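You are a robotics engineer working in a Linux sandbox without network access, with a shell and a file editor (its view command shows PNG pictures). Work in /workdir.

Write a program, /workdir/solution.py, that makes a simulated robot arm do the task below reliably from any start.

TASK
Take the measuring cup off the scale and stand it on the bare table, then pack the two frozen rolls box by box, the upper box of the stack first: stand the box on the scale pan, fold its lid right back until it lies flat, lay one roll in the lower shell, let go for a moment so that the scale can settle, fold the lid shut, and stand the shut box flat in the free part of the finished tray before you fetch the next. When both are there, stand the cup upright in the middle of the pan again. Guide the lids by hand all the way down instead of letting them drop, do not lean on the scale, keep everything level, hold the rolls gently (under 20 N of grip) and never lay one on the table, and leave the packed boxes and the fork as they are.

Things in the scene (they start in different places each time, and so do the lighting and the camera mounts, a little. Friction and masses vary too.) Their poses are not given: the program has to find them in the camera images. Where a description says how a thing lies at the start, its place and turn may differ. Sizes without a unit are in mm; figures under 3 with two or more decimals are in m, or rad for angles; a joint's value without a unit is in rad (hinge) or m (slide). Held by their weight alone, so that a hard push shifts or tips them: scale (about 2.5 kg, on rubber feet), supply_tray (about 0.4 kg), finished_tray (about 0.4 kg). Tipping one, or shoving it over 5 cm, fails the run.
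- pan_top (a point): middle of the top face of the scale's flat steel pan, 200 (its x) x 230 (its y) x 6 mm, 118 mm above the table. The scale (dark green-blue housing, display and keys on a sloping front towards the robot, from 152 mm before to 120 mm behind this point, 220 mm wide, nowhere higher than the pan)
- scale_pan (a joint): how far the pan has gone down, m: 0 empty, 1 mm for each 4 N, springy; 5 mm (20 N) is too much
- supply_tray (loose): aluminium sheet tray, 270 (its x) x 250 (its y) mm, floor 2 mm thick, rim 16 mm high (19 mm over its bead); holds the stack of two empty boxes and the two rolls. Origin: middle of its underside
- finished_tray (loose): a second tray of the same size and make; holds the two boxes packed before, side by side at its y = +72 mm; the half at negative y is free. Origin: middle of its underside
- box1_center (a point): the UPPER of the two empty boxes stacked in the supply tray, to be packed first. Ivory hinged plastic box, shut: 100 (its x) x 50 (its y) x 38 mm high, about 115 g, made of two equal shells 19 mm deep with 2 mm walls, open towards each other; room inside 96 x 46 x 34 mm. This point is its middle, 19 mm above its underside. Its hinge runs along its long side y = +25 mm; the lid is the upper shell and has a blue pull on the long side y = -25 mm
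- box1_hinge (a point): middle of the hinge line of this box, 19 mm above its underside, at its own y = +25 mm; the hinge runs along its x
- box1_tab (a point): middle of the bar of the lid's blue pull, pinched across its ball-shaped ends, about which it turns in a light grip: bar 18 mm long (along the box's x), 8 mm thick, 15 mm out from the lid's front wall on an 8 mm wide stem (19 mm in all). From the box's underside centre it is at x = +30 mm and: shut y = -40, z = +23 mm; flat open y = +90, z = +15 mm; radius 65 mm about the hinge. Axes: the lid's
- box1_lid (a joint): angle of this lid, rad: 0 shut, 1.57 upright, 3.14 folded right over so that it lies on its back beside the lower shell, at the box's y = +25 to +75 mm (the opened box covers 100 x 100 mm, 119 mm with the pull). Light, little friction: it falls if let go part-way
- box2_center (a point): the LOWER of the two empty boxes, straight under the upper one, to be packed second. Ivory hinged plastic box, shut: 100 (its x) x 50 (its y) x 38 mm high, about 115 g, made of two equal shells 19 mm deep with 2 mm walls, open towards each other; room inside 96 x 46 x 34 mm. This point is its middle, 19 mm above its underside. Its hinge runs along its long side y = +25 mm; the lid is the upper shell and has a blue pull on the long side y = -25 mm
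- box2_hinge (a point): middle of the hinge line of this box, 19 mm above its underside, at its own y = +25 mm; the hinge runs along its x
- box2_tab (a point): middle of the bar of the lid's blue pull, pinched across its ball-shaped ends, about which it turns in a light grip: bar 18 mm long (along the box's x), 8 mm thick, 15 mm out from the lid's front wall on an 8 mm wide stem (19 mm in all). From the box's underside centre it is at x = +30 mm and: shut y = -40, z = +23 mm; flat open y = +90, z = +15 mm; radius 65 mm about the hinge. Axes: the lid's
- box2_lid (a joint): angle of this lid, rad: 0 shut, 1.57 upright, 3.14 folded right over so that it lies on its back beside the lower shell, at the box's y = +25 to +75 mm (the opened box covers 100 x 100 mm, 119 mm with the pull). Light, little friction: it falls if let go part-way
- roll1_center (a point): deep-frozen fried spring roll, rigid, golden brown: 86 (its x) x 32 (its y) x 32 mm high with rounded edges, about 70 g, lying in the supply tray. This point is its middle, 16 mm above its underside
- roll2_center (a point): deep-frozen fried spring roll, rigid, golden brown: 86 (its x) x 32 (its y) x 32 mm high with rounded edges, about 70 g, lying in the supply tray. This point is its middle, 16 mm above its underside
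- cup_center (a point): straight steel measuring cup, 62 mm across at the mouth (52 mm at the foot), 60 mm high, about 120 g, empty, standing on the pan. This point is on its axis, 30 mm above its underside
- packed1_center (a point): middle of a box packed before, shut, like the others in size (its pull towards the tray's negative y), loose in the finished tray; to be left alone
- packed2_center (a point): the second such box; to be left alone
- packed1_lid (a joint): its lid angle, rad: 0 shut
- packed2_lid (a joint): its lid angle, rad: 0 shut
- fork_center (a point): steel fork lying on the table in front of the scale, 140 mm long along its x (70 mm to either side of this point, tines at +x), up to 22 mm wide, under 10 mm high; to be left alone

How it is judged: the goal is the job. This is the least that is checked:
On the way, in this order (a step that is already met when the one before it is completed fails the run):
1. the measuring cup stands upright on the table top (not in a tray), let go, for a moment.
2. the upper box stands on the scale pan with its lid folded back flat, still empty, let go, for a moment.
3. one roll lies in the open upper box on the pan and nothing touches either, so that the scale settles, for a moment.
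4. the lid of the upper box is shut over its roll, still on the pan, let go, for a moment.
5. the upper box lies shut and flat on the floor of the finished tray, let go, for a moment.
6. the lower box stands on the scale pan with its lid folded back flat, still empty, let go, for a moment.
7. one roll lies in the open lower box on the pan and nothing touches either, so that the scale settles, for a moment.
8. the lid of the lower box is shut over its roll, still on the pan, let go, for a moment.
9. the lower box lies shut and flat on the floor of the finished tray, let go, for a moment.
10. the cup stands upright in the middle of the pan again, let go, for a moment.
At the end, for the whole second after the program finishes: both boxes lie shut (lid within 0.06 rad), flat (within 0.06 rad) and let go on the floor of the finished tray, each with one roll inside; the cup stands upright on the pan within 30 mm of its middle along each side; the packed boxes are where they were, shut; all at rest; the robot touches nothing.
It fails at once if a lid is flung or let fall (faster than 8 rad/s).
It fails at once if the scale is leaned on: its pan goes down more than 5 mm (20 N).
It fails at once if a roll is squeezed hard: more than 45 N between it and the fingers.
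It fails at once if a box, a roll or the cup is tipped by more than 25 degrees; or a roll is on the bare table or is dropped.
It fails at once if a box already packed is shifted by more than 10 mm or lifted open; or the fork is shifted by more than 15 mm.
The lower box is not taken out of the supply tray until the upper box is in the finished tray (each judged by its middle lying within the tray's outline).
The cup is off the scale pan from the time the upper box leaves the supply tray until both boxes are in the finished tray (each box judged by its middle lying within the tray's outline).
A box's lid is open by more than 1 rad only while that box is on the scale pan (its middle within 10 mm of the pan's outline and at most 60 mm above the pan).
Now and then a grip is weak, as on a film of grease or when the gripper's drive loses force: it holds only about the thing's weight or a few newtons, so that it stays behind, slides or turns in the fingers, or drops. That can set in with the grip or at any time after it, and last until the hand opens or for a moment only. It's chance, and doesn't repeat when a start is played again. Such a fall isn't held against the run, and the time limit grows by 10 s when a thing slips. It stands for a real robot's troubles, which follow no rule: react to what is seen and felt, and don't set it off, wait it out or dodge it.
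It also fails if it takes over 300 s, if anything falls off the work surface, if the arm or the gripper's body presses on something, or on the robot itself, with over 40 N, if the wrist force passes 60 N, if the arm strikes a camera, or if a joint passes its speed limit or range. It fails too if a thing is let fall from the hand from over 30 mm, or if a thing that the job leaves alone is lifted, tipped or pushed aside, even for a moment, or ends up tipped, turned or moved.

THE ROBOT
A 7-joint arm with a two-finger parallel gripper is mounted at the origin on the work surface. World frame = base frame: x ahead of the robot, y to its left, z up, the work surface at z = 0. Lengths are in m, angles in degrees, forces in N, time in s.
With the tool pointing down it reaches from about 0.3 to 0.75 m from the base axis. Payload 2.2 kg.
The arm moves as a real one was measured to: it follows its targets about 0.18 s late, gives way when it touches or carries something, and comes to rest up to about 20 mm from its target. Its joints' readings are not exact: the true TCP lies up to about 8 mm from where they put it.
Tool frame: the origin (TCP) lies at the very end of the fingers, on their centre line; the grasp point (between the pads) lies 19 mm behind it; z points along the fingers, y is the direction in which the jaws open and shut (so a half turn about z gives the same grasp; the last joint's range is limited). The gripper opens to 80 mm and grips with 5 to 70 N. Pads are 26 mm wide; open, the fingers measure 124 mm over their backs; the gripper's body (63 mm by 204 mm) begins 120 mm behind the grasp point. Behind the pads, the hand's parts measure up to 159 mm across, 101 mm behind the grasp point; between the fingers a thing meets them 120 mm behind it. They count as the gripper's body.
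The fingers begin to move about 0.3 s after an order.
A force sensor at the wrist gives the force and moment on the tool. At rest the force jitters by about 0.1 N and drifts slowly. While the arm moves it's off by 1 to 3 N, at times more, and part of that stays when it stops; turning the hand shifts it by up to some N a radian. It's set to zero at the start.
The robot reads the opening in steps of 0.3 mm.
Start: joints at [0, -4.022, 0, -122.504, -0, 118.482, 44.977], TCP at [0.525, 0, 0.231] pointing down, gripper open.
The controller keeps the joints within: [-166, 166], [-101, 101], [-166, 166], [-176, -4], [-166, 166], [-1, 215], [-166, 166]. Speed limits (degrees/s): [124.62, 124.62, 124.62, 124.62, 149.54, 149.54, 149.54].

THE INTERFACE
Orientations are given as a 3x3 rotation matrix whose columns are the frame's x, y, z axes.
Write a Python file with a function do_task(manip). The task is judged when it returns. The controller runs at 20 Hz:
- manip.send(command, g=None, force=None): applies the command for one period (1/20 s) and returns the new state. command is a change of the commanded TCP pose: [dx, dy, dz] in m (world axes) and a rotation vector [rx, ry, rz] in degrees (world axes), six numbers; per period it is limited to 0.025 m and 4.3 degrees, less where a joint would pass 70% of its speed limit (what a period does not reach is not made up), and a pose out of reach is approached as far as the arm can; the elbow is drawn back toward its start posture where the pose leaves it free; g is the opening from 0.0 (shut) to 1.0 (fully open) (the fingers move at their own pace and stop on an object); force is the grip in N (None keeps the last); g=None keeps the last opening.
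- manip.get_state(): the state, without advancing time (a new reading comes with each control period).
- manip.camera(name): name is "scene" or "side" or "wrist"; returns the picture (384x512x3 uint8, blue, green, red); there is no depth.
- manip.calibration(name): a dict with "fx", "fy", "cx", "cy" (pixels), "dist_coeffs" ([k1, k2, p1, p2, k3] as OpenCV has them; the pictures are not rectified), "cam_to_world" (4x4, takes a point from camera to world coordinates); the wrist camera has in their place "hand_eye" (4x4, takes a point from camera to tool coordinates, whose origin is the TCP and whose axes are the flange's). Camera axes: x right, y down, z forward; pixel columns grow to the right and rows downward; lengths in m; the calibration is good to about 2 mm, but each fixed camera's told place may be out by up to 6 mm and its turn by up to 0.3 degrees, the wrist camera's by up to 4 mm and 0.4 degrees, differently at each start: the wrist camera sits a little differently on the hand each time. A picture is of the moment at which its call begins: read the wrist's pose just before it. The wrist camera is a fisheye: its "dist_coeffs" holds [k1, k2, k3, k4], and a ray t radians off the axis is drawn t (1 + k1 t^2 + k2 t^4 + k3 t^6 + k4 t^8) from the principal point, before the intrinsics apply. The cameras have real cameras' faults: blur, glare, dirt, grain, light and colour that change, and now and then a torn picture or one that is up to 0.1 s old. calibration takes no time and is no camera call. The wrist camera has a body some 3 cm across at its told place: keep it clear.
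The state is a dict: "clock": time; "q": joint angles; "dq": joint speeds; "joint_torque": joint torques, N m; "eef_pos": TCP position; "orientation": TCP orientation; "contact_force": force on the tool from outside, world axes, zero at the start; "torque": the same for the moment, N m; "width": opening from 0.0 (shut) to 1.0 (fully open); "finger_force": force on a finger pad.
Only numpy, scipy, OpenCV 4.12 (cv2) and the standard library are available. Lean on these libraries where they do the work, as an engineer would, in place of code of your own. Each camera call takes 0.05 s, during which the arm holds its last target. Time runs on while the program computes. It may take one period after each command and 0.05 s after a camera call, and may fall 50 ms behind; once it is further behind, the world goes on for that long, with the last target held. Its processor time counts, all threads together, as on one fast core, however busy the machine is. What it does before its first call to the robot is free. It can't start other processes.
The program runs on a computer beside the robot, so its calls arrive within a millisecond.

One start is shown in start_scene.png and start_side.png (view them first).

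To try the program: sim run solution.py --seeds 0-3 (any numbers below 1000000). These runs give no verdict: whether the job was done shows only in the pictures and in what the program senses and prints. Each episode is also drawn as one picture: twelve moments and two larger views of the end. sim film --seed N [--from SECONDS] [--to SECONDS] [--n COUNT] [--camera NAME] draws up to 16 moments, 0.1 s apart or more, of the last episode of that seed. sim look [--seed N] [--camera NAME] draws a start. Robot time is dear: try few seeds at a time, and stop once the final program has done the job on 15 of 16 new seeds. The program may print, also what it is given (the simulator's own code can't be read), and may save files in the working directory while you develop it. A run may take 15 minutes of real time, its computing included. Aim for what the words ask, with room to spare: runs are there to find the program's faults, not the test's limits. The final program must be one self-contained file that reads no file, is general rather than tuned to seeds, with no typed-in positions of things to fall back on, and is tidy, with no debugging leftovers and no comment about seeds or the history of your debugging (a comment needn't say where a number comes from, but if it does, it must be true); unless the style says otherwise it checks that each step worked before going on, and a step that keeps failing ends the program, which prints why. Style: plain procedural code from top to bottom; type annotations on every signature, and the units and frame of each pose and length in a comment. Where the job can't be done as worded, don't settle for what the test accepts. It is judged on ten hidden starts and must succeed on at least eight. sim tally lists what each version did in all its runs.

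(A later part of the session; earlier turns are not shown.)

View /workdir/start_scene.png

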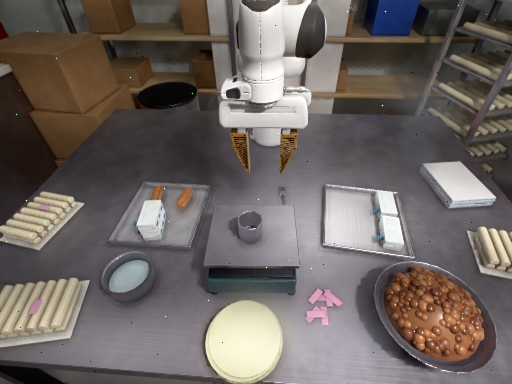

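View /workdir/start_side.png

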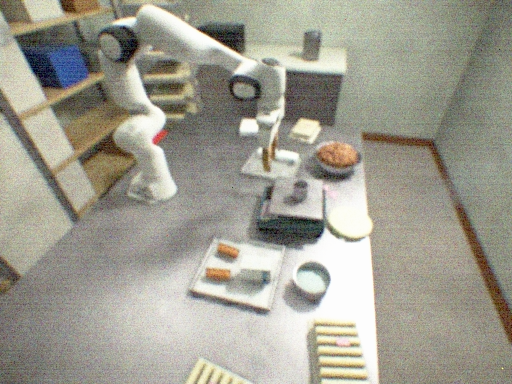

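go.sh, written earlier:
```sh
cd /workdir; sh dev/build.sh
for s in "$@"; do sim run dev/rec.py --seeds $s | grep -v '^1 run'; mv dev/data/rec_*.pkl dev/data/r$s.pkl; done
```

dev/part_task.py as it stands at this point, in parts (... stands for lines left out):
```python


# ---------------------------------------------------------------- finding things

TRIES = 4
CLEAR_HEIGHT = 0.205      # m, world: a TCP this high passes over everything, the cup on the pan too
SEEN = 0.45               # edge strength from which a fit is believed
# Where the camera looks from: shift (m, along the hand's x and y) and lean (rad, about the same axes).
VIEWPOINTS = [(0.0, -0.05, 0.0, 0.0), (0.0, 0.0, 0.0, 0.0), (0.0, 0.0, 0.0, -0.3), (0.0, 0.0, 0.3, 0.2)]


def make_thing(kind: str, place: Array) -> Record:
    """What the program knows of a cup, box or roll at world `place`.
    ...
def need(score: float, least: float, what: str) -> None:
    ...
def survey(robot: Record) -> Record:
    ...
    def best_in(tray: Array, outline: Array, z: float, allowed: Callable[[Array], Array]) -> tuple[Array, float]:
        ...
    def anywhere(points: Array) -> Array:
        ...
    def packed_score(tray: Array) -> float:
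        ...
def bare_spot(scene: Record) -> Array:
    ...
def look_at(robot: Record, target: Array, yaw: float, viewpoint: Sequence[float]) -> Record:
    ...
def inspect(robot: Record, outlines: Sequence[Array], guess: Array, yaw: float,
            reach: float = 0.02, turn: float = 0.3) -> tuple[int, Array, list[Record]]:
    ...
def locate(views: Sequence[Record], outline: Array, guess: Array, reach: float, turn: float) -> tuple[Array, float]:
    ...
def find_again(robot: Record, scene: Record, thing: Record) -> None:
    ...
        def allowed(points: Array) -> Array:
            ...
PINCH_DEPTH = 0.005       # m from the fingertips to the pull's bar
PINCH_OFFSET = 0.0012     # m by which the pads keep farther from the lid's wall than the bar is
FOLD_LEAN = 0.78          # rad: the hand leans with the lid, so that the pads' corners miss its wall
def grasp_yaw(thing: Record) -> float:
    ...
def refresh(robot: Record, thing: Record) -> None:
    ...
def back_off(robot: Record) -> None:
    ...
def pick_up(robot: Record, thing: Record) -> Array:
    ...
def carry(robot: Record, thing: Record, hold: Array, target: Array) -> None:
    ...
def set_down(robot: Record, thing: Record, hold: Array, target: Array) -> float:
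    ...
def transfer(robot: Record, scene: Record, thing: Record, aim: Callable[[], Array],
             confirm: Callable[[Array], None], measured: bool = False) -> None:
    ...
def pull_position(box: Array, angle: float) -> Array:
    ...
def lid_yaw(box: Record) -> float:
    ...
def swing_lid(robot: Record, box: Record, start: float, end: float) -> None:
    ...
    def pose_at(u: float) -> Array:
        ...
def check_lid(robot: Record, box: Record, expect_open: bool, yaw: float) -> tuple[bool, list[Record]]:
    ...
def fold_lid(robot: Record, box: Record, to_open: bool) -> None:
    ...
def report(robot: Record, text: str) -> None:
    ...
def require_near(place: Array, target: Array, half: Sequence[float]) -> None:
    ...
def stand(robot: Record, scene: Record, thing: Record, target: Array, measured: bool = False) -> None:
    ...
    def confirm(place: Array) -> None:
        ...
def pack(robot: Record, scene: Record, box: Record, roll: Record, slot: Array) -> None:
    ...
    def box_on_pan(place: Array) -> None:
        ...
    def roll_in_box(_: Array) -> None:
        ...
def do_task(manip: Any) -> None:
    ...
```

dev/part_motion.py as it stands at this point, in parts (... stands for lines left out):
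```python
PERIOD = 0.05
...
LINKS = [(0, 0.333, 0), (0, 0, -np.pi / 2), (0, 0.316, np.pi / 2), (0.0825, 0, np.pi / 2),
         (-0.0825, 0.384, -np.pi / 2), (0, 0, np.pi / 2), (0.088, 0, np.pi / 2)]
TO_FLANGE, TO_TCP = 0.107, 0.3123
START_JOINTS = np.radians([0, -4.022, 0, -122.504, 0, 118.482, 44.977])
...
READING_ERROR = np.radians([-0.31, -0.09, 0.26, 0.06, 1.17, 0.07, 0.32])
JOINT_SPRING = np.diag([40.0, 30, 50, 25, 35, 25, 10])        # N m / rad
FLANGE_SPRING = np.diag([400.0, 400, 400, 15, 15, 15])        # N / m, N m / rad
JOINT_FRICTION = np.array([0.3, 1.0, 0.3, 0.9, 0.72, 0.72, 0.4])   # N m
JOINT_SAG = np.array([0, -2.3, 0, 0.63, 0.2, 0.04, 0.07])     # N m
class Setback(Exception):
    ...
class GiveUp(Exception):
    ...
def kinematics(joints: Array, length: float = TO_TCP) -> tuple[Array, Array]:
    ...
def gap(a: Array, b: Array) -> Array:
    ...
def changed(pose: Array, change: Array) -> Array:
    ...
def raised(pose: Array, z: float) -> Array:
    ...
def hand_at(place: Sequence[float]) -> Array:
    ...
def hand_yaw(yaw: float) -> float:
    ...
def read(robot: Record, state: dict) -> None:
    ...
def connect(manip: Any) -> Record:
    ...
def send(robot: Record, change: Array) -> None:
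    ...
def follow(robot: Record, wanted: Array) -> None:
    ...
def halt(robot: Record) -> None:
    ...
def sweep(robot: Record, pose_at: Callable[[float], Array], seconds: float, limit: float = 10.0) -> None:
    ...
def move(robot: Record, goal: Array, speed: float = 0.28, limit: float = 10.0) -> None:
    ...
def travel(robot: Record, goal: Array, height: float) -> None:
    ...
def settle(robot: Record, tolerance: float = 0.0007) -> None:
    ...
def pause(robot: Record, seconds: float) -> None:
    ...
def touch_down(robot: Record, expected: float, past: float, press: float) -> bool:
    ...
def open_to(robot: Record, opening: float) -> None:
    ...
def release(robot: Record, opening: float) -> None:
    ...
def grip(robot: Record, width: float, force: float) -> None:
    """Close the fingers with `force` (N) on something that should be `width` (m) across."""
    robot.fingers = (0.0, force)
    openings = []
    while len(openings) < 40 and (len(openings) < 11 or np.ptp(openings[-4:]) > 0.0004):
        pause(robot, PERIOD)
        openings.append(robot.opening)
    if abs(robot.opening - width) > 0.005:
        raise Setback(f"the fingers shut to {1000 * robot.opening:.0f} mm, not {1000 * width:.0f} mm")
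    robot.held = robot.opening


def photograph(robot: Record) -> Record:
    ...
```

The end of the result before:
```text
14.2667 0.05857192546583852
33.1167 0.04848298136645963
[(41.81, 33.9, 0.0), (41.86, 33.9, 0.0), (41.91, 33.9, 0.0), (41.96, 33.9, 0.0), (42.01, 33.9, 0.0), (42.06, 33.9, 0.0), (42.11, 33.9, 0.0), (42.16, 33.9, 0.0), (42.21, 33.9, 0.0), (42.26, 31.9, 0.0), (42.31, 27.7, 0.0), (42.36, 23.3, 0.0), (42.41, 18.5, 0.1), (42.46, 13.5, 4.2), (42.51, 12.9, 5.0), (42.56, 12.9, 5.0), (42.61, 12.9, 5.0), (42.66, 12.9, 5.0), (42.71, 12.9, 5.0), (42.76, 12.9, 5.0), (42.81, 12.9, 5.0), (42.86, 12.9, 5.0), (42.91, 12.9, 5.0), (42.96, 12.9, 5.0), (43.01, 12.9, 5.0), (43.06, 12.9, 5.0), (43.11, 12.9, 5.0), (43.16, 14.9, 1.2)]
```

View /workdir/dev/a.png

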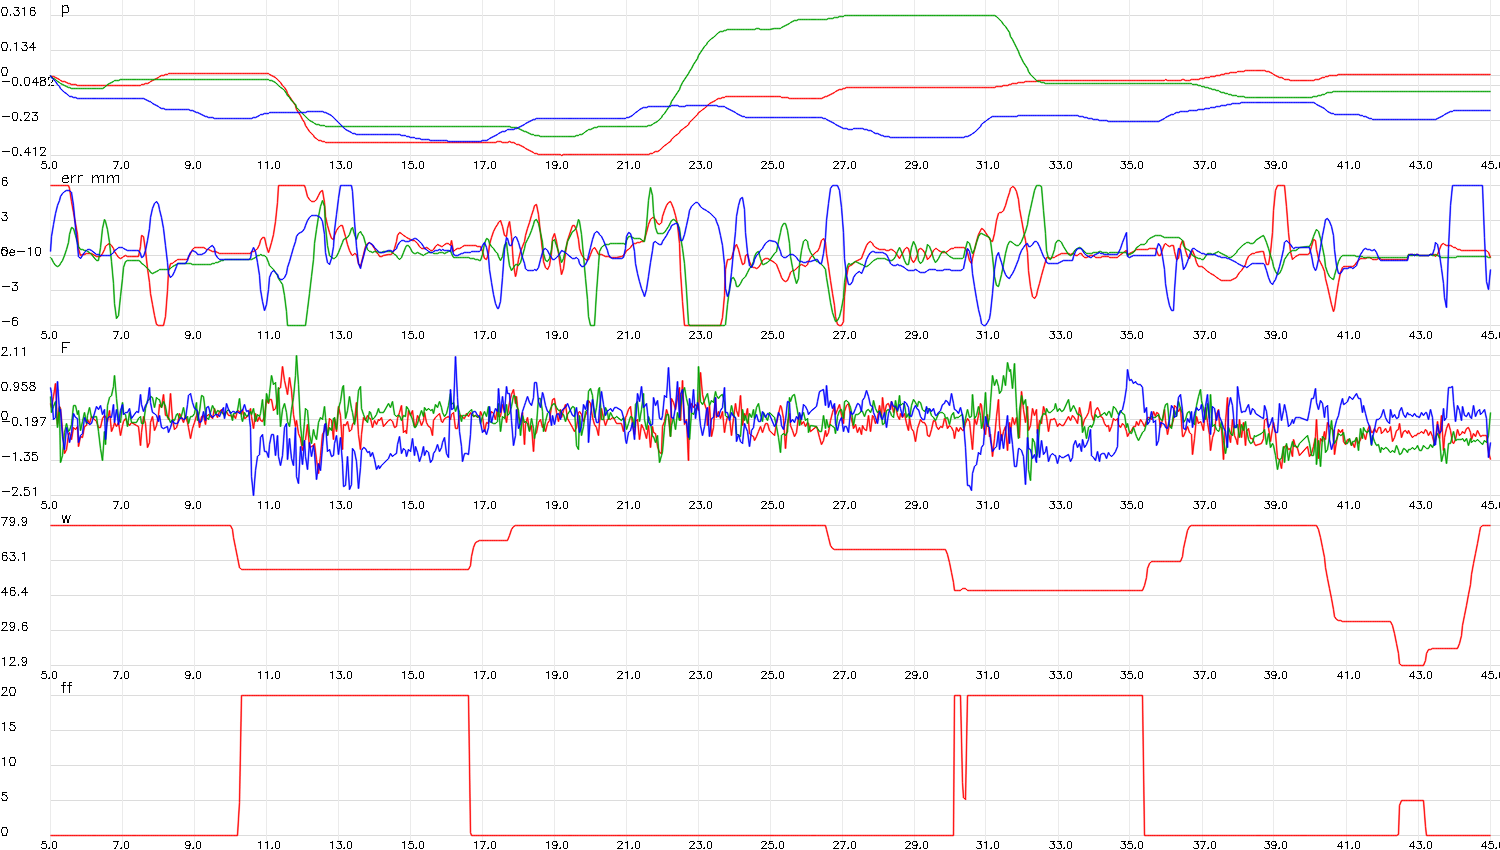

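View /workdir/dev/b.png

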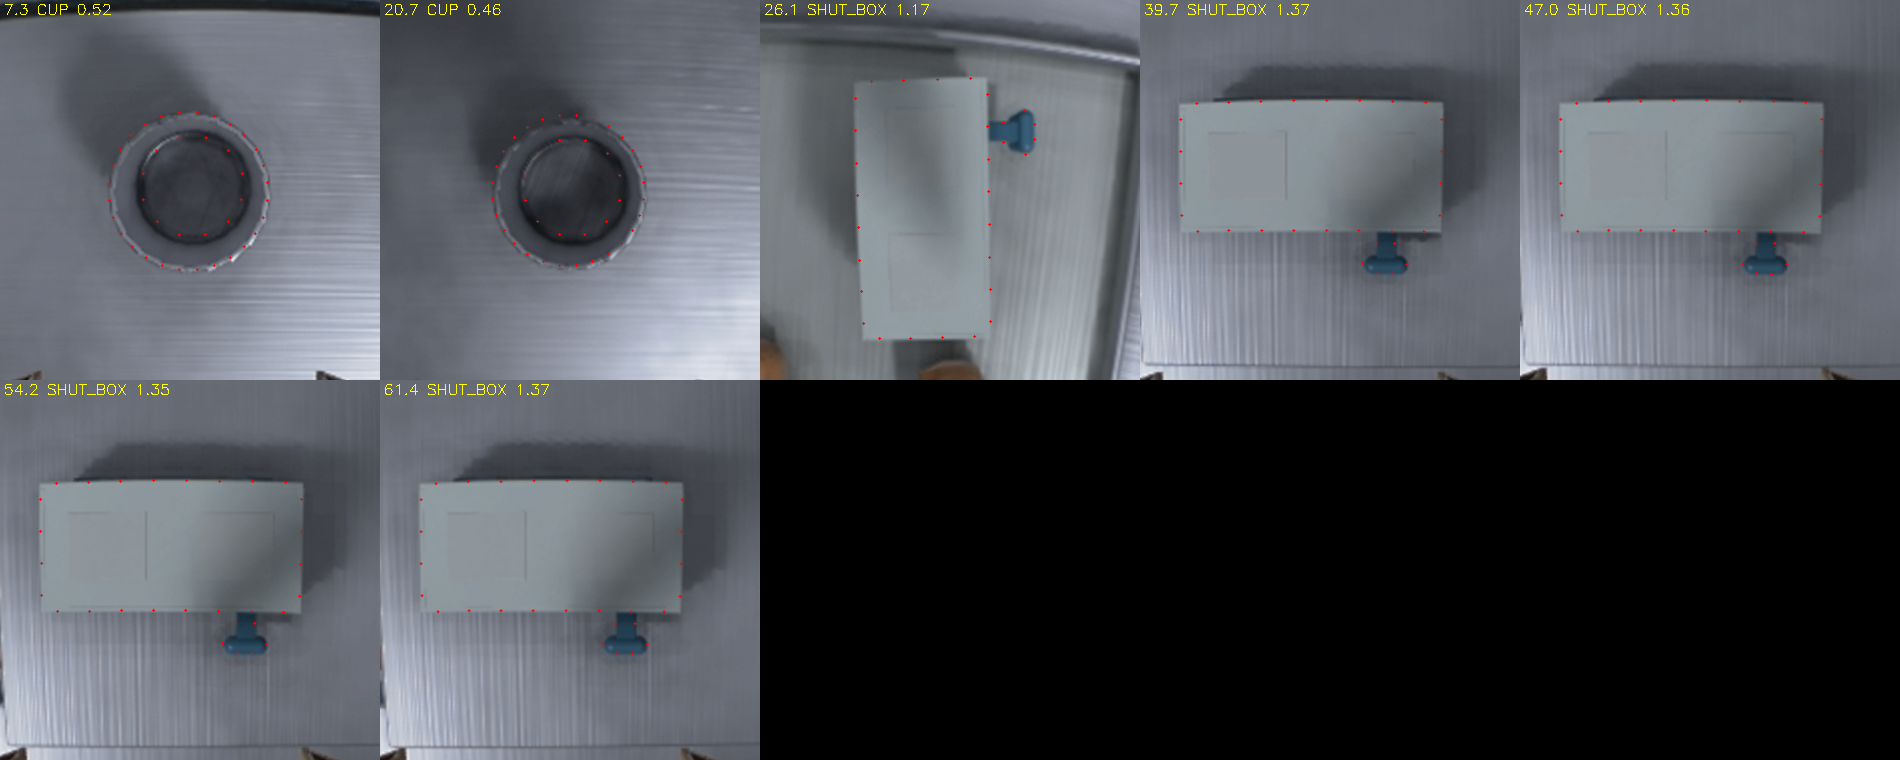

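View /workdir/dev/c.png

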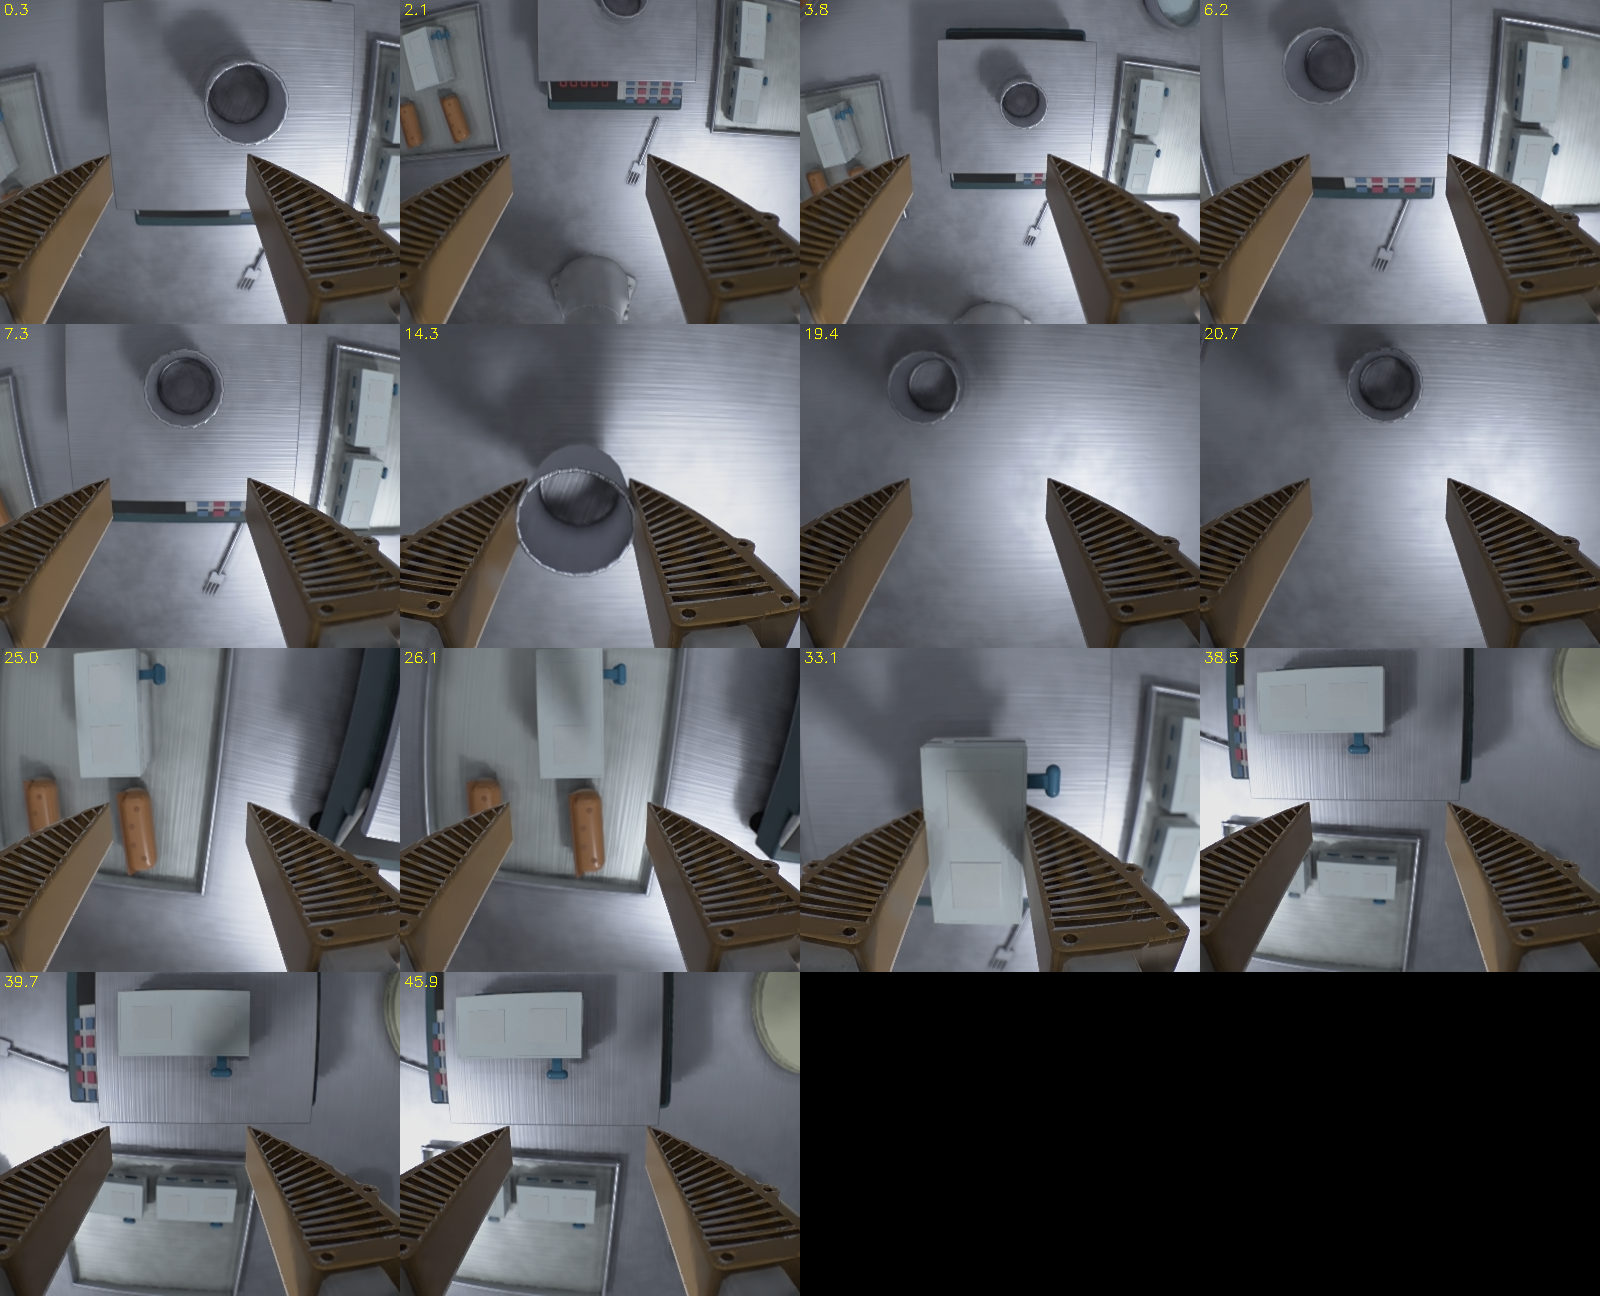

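```bash
cd /workdir; cat > dev/a8.py <<'E'
import sys;sys.argv=['','20','none'];exec(open('dev/show.py').read())
for nm,vs,g,p,st,ar in R['calls'][:2]:
    vv=[V(i) for i in vs];p,st=S.fit(vv,np.vstack([S.circle(31.3,60,28),S.circle(29.2,60,28)]),p,(.003,.003,.002,1e-4));print(p*1e3,st)
    for z,rs in ((60,np.arange(27,34,.5)),(2,np.arange(21,31,.5))):
        print(z,[(float(r),round(float(np.vstack([S.edge_profiles(v,S.circle(r,z,28),p)[0] for v in vv])[:,56].mean()),2)) for r in rs])
E
python3 dev/a8.py
```

```text
[558.4 -40.9 118.3  -0. ] 0.6111191230008688
60 [(27.0, 0.04), (27.5, 0.29), (28.0, 0.48), (28.5, 0.45), (29.0, 0.67), (29.5, 0.82), (30.0, 0.43), (30.5, 0.28), (31.0, 0.55), (31.5, 0.25), (32.0, -0.24), (32.5, -0.35), (33.0, -0.31), (33.5, -0.34)]
2 [(21.0, 0.08), (21.5, 0.19), (22.0, 0.24), (22.5, 0.2), (23.0, 0.06), (23.5, -0.06), (24.0, -0.01), (24.5, 0.1), (25.0, 0.01), (25.5, -0.08), (26.0, 0.05), (26.5, 0.26), (27.0, 0.46), (27.5, 0.56), (28.0, 0.54), (28.5, 0.45), (29.0, 0.26), (29.5, 0.14), (30.0, 0.01), (30.5, -0.06)]
[ 201.9 -287.    -0.1   -0. ] 0.5041953220406261
60 [(27.0, -0.15), (27.5, 0.11), (28.0, 0.39), (28.5, 0.49), (29.0, 0.67), (29.5, 0.65), (30.0, 0.46), (30.5, 0.36), (31.0, 0.39), (31.5, 0.21), (32.0, -0.03), (32.5, -0.27), (33.0, -0.29), (33.5, -0.27)]
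2 [(21.0, -0.02), (21.5, -0.01), (22.0, 0.08), (22.5, 0.1), (23.0, 0.08), (23.5, 0.11), (24.0, 0.23), (24.5, 0.22), (25.0, 0.09), (25.5, 0.06), (26.0, 0.15), (26.5, 0.34), (27.0, 0.4), (27.5, 0.46), (28.0, 0.39), (28.5, 0.27), (29.0, 0.25), (29.5, 0.12), (30.0, -0.02), (30.5, -0.09)]
```

```bash
cd /workdir; sed -i 's/^CUP = .*/CUP = np.vstack([circle(29.3, 60, 24), circle(31, 60, 12), circle(25, 30, 16)])/' dev/part_vision.py; sed -i 's/^SEEN = 0.45 /SEEN = 0.35 /' dev/part_task.py; sed -i 's/if abs(robot.opening - width) > 0.005:/if not width - 0.008 < robot.opening < width + 0.004:     # the pads are soft/' dev/part_motion.py; sh dev/go.sh 20; python3 dev/show.py 20 fits;  python3 dev/show.py 20 plot 38 110; python3 dev/show.py 20 held
```

View /workdir/dev/a.png

View /workdir/dev/b.png

View /workdir/dev/c.png

```text
seed 20: ran (191.43 s, 1.33 s of it while the program computed)
  peaks (forces smoothed over 0.04 s; joint_speed as a share of its limit): {'wrist_N': 3.15, 'joint_speed': 0.63}
  printed:
      17.4 s  early -0.8
      20.7 s  cup on the table
      35.0 s  early -0.4
      38.7 s  box on the pan
      47.4 s  lid touch True early -0.8
      52.9 s  lid open
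      66.5 s  early -0.4
      69.8 s  roll in the box
      78.2 s  lid touch True early 0.4
      84.4 s  lid shut
      93.8 s  early 1.0
      96.6 s  box in the finished tray
     112.2 s  early -0.5
     115.8 s  box on the pan
     123.9 s  lid touch True early -0.5
     129.8 s  lid open
     143.8 s  early -0.5
     147.2 s  roll in the box
     155.5 s  lid touch True early 0.5
     160.9 s  lid shut
     170.4 s  early 0.4
     173.1 s  box in the finished tray
     187.3 s  early 0.3
     190.0 s  cup back on the pan: done
seed 20 drawn, picture: /workdir/pics/film_14_20.png
   7.3 CUP       n=2 st=0.72 d= [-0.1 -1.7] dyaw -0.0
  20.7 CUP       n=2 st=0.62 d= [ 2.3 -0.6] dyaw -0.0
  26.1 SHUT_BOX  n=2 st=1.22 d= [-1.4 -0. ] dyaw 1.1
  38.7 SHUT_BOX  n=2 st=1.40 d= [0.6 1.2] dyaw 0.0
  38.7 OPEN_BOX  n=2 st=0.14 d= [1.4 0.2] dyaw -0.2
  52.9 OPEN_BOX  n=2 st=0.52 d= [-0.4  2.9] dyaw -1.3
  52.9 SHUT_BOX  n=2 st=0.39 d= [4.3 1.1] dyaw -1.2
  57.1 ROLL      n=2 st=0.80 d= [ 0.5 -1.6] dyaw 2.3
  69.8 OPEN_BOX  n=2 st=0.51 d= [-0.7  1.7] dyaw 0.0
  69.8 SHUT_BOX  n=2 st=0.45 d= [5.  4.7] dyaw -0.2
  69.8 ROLL      n=2 st=0.67 d= [-0.3 -0.6] dyaw -0.2
  84.4 SHUT_BOX  n=2 st=1.43 d= [ 1.9 -0.8] dyaw 1.5
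  84.4 OPEN_BOX  n=2 st=0.14 d= [6.5 5.7] dyaw 1.6
  96.6 SHUT_BOX  n=2 st=1.08 d= [0.3 0.6] dyaw 0.3
 102.0 SHUT_BOX  n=2 st=1.28 d= [0.7 0.9] dyaw 1.2
 115.8 SHUT_BOX  n=2 st=1.37 d= [0.4 1.3] dyaw 0.0
 115.8 OPEN_BOX  n=2 st=0.14 d= [1.5 0.3] dyaw -0.4
 129.8 OPEN_BOX  n=2 st=0.48 d= [-0.7  3.7] dyaw -1.0
 129.8 SHUT_BOX  n=2 st=0.44 d= [-3.1  2. ] dyaw -1.0
 133.9 ROLL      n=2 st=0.80 d= [-1.5  3.2] dyaw 0.8
 147.2 OPEN_BOX  n=2 st=0.53 d= [-0.4  2. ] dyaw 0.1
 147.2 SHUT_BOX  n=2 st=0.43 d= [0.9 5.2] dyaw -0.1
 147.2 ROLL      n=2 st=0.68 d= [-0.4 -0.9] dyaw 0.0
 160.9 SHUT_BOX  n=2 st=1.37 d= [ 1.8 -0.8] dyaw 1.6
 160.9 OPEN_BOX  n=2 st=0.11 d= [6.2 5.2] dyaw 3.3
 173.1 SHUT_BOX  n=2 st=1.05 d= [-0.2 -0.8] dyaw -0.0
 177.3 CUP       n=2 st=0.63 d= [-0.2  0. ] dyaw -0.0
 190.0 CUP       n=2 st=0.70 d= [ 0.4 -0.4] dyaw -0.0
```

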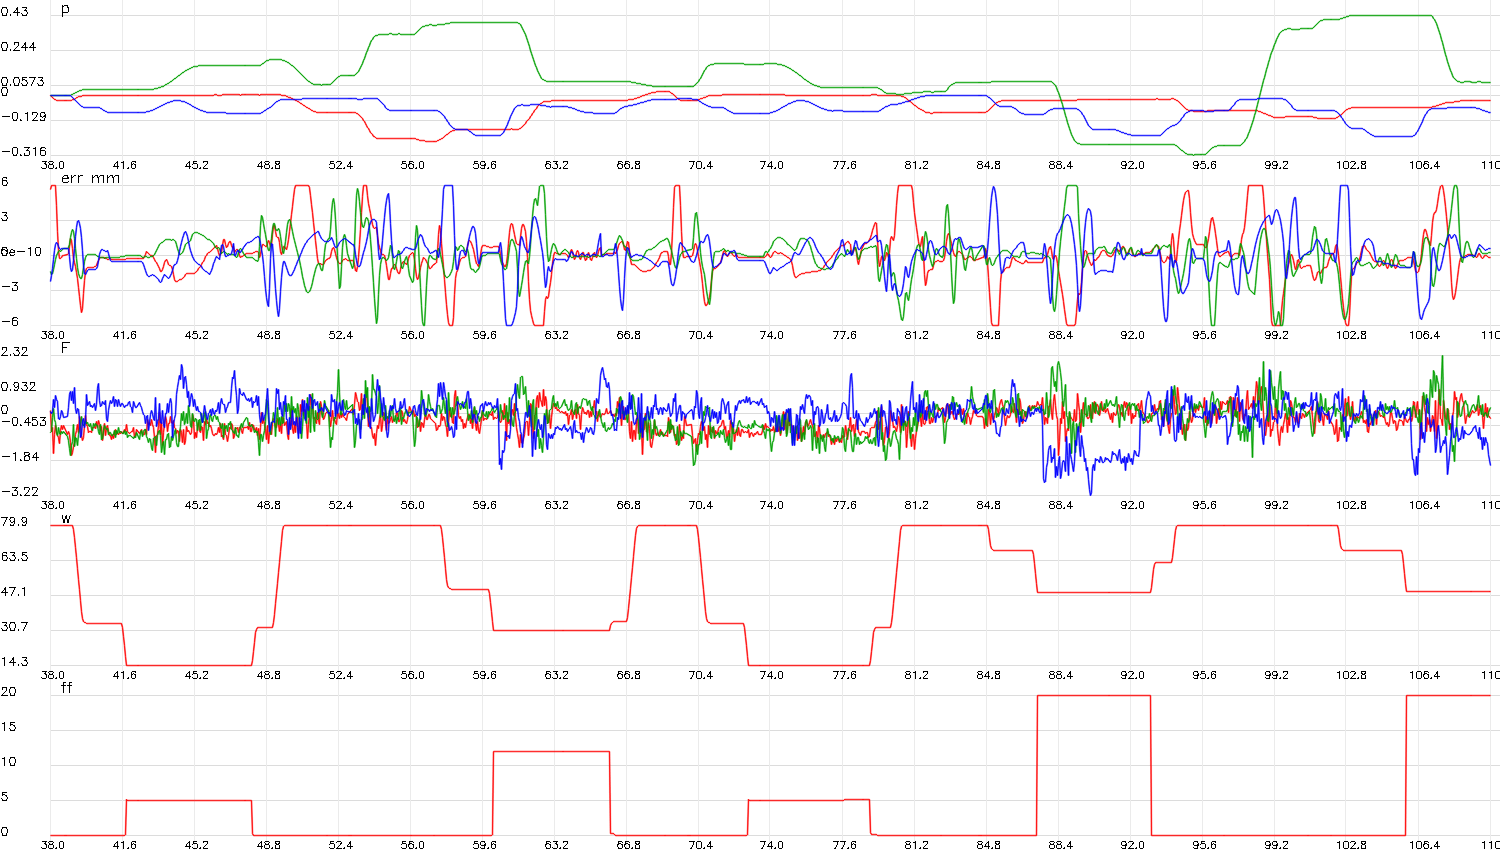

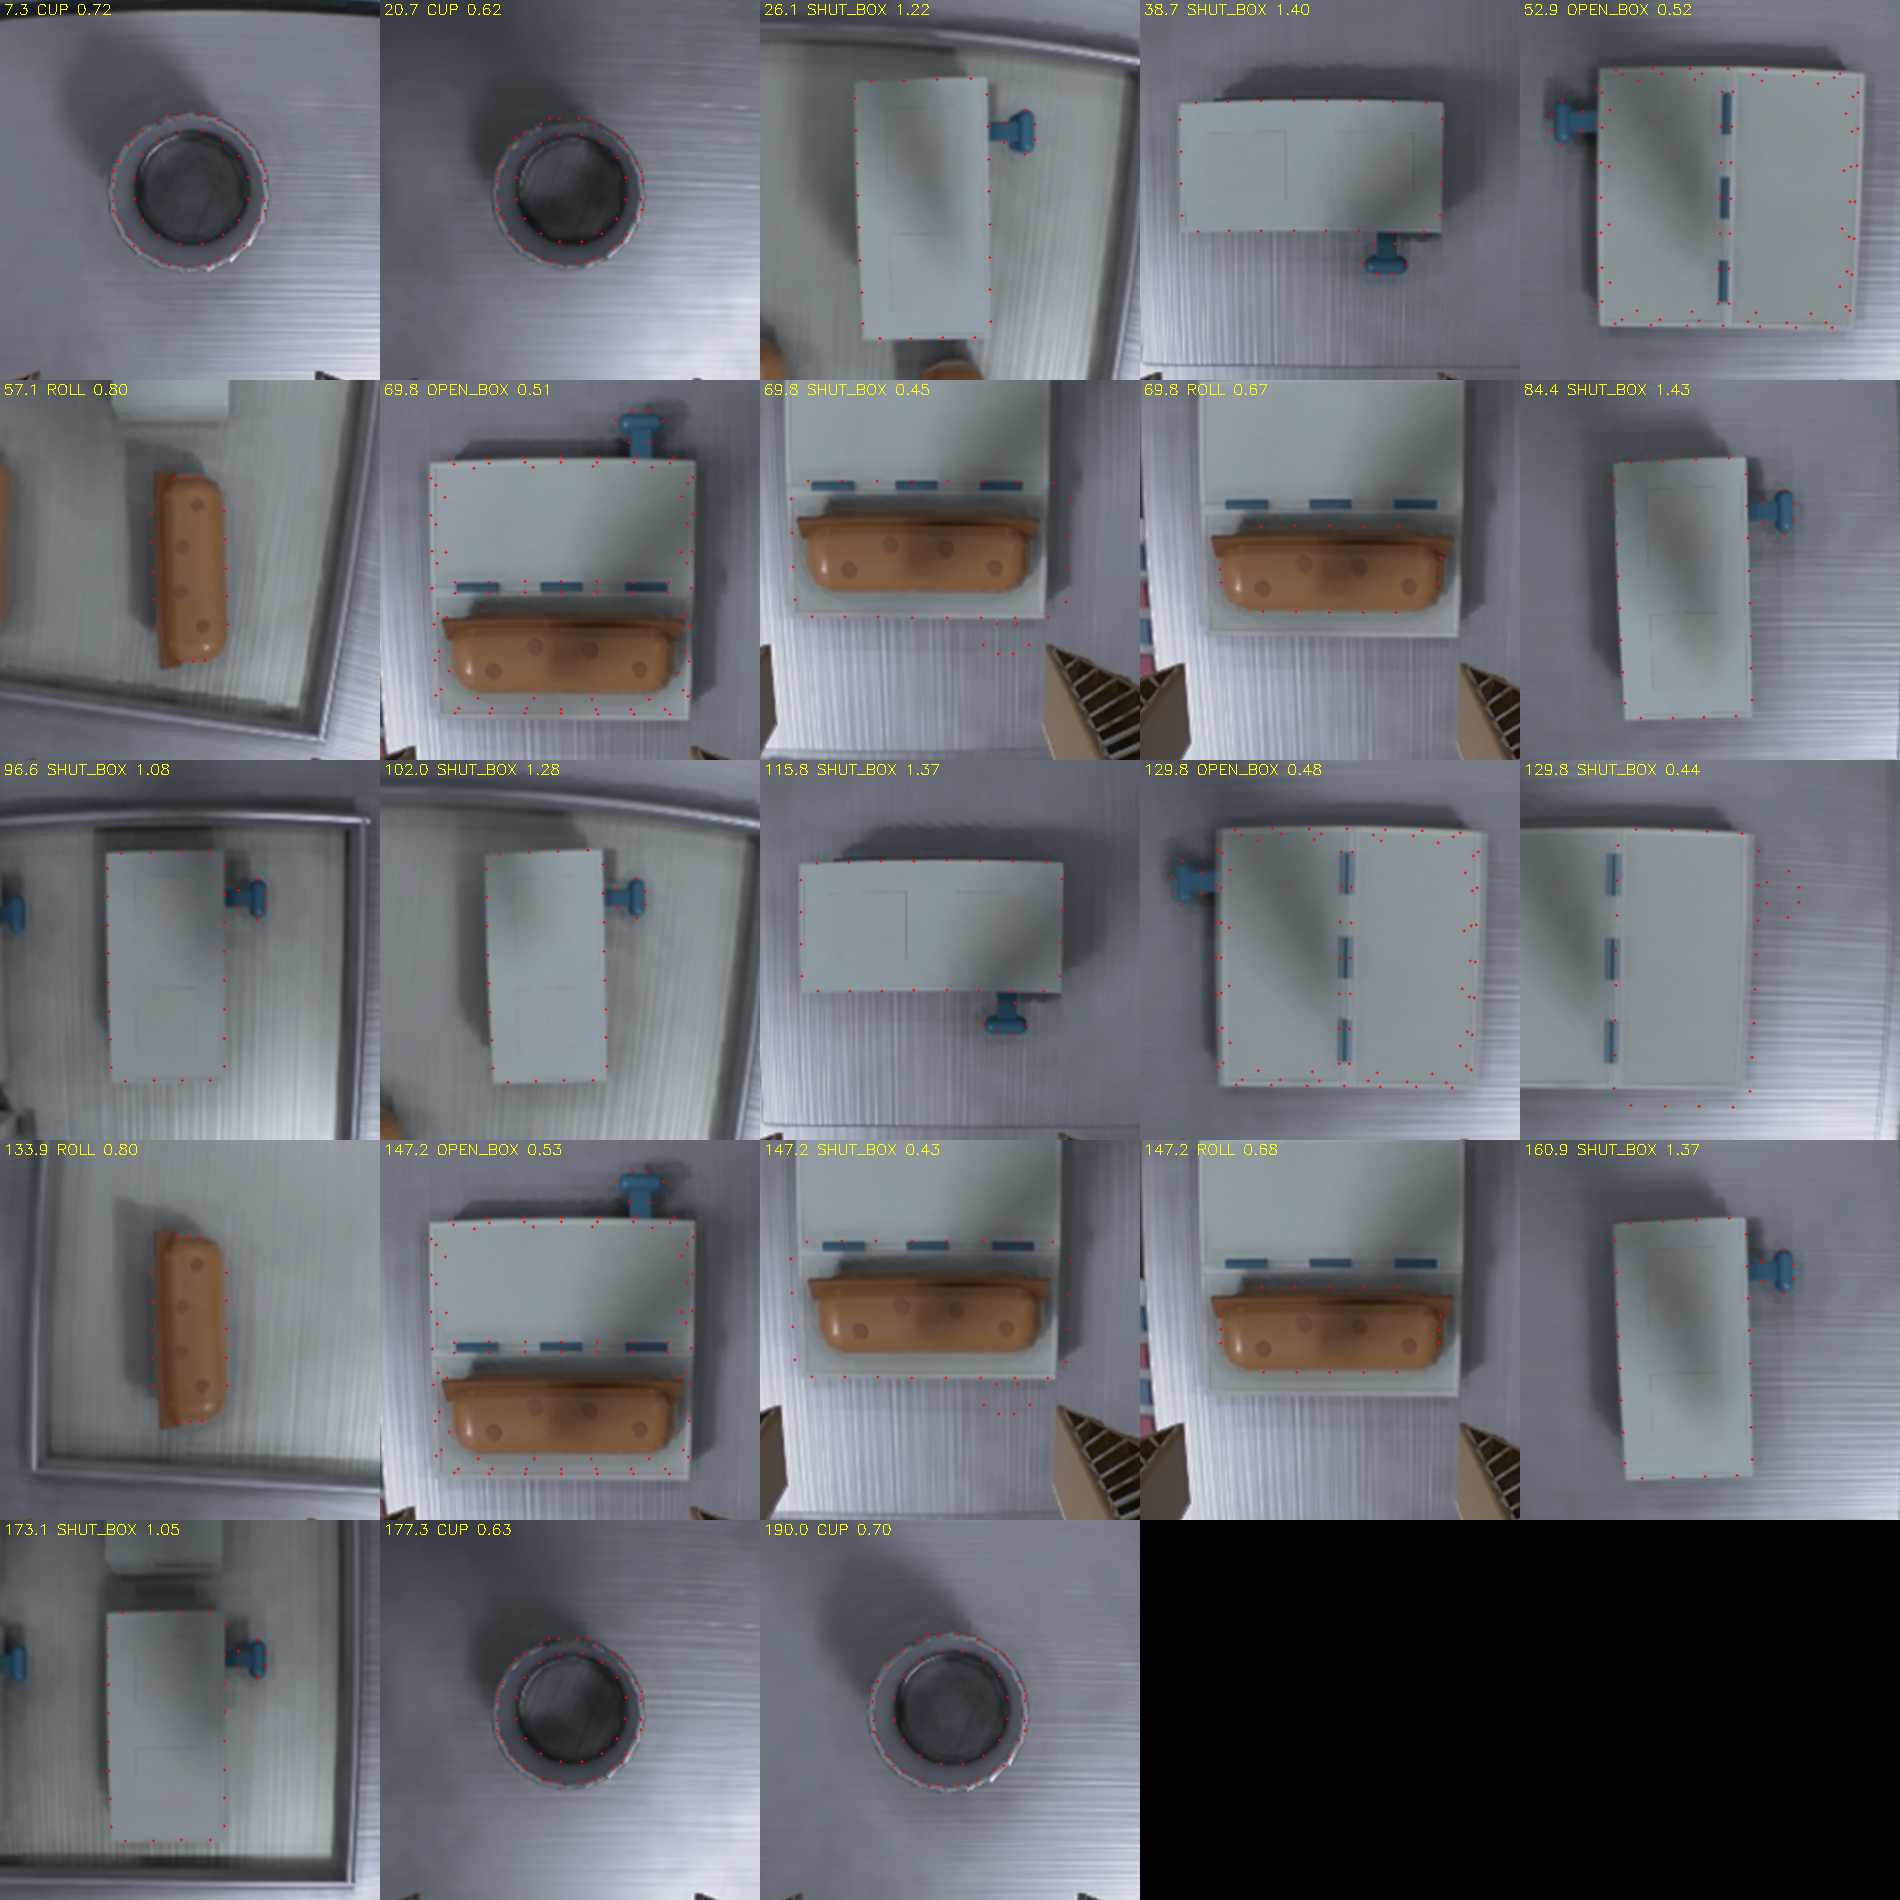

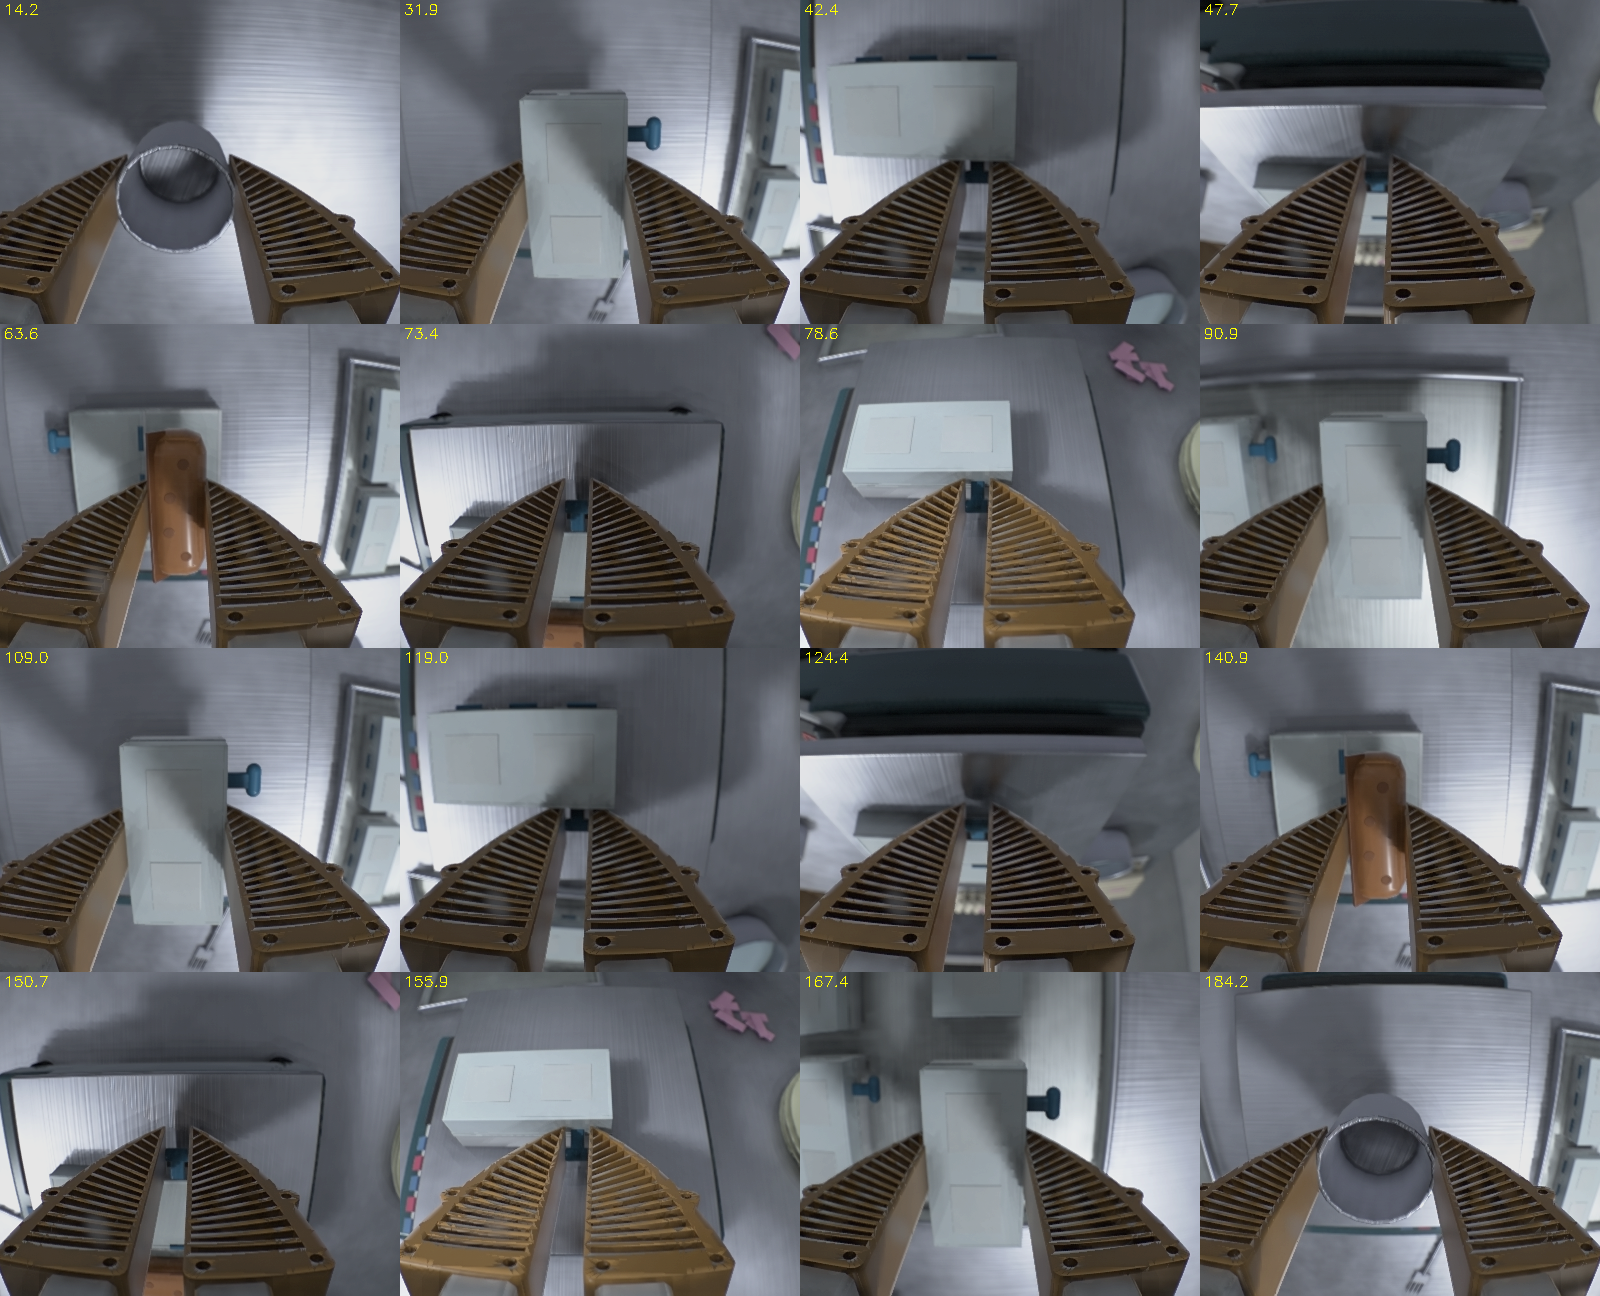

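```bash
cd /workdir; cat > dev/a8.py <<'E'
import sys;sys.argv=['','20','none'];exec(open('dev/show.py').read())
np.set_printoptions(precision=2)
print(R['lens']['hand_eye'][:3,3]*1e3-[71.17,11.385,-184.95])
O=np.vstack([S.rectangle(50,-25,75,19,12),S.pull_outline(90,15)])
for nm,vs,g,p,st,ar in R['calls']:
    if nm=='OPEN_BOX' and st>.3 or nm=='SHUT_BOX' and st>1:
        vv=[V(i) for i in vs];o=O if nm=='OPEN_BOX' else S.SHUT_BOX;p,st=S.fit(vv,o,p,(.003,.003,.003,.04));print(R['views'][vs[0]]['t'],nm,p*1e3,round(st,2),*[S.fit([v],o,p,(.003,.003,.003,.04))[0][:3]*1e3-p[:3]*1e3 for v in vv])
        if nm=='OPEN_BOX':
            pr=lambda o:float(np.vstack([S.edge_profiles(v,o,p)[0] for v in vv])[:,56].mean())
            ys=np.arange(21,32,.25);xs=np.arange(-45,45,.25)
            print('   y+',ys[np.argmax([pr(np.vstack([S.edge((c+6,y,19),(c-6,y,19),tone=1) for c in(-32,0,32)])) for y in ys])],'y-',ys[np.argmax([pr(np.vstack([S.edge((c-6,y,19),(c+6,y,19),tone=1) for c in(-32,0,32)])) for y in ys])],end=' ')
            for c in(-32,0,32):
                for sg in(-1,1):
                    xs=c+sg*np.arange(4,12,.25);print(xs[np.argmax([pr(S.edge((x,26.5-sg,19),(x,26.5+sg,19),tone=1)) for x in xs])],end=' ')
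            print()
ims=[]
for i,v in enumerate(R['views']):
    if v['held'] and v['held']<.02 and v['t']<100:
        vw=S.Record(lens=R['lens'],pose=R['lens']['hand_eye']);im=cv2.resize(np.clip(v['pic']*2.2,0,255).astype(np.uint8),None,fx=6,fy=6,interpolation=cv2.INTER_CUBIC)
        for P in [(x,y,z) for x,z in((-.013,0),(.013,0),(0,-.005)) for y in(-.008,0,.008)]: cv2.circle(im,tuple(((S.project(vw,np.array(P))+.5)*6).astype(int).tolist()),3,(0,0,255),-1)
        ims.append(im[190*6:280*6,195*6:275*6])
grid(ims,4,'dev/a.png')
E
python3 dev/a8.py
```

View /workdir/dev/a.png

```text
[ 0.7  -1.05 -0.5 ]
24.925 SHUT_BOX [486.68 291.15  41.85 234.64] 1.21 [ 0.2  -0.38  1.29] [0. 0. 0.]
37.475 SHUT_BOX [524.82 -62.19 119.59  -0.  ] 1.39 [-0.17  0.01  0.14] [-0.05 -0.03  0.32]
51.8083 OPEN_BOX [524.4  -60.62 121.63 -21.89] 1.25 [0.14 0.22 0.53] [-0.   -0.19 -0.01]
   y+ 28.25 y- 25.0 -40.0 -24.0 -7.5 7.75 24.25 40.25 
68.6833 OPEN_BOX [524.   -59.03 121.08 -21.03] 1.12 [0.31 0.04 0.52] [-0.12  0.1   0.42]
   y+ 28.25 y- 25.0 -40.5 -24.0 -8.0 7.75 24.0 39.75 
82.4833 SHUT_BOX [525.46 -58.49 119.6    5.82] 1.43 [0. 0. 0.] [0. 0. 0.]
95.4667 SHUT_BOX [ 533.91 -394.58    3.67  -48.07] 1.08 [-0.01 -0.25  0.75] [-0.16 -0.15  1.07]
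100.8167 SHUT_BOX [488.49 292.51   3.37 236.93] 1.28 [ 0.17 -0.31  0.97] [-0.07  0.01  0.78]
114.6167 SHUT_BOX [524.58 -62.13 120.09  -0.98] 1.36 [0. 0. 0.] [0. 0. 0.]
128.6833 OPEN_BOX [524.04 -60.61 122.12 -17.03] 1.12 [0.15 0.32 0.09] [-0.01 -0.43 -0.03]
   y+ 29.0 y- 25.25 -39.75 -24.0 -7.75 7.75 24.25 39.75 
146.0167 OPEN_BOX [523.85 -57.74 121.2  -15.14] 1.12 [0.38 0.01 0.81] [-0.1  -0.04  0.42]
   y+ 28.25 y- 25.0 -40.75 -24.25 -8.0 7.75 24.0 39.75 
159.7667 SHUT_BOX [525.25 -57.29 119.6   11.91] 1.37 [ 0.08 -0.03  0.33] [0. 0. 0.]
171.9083 SHUT_BOX [ 409.47 -389.42    3.67  -52.63] 1.05 [0. 0. 0.] [0. 0. 0.]
```

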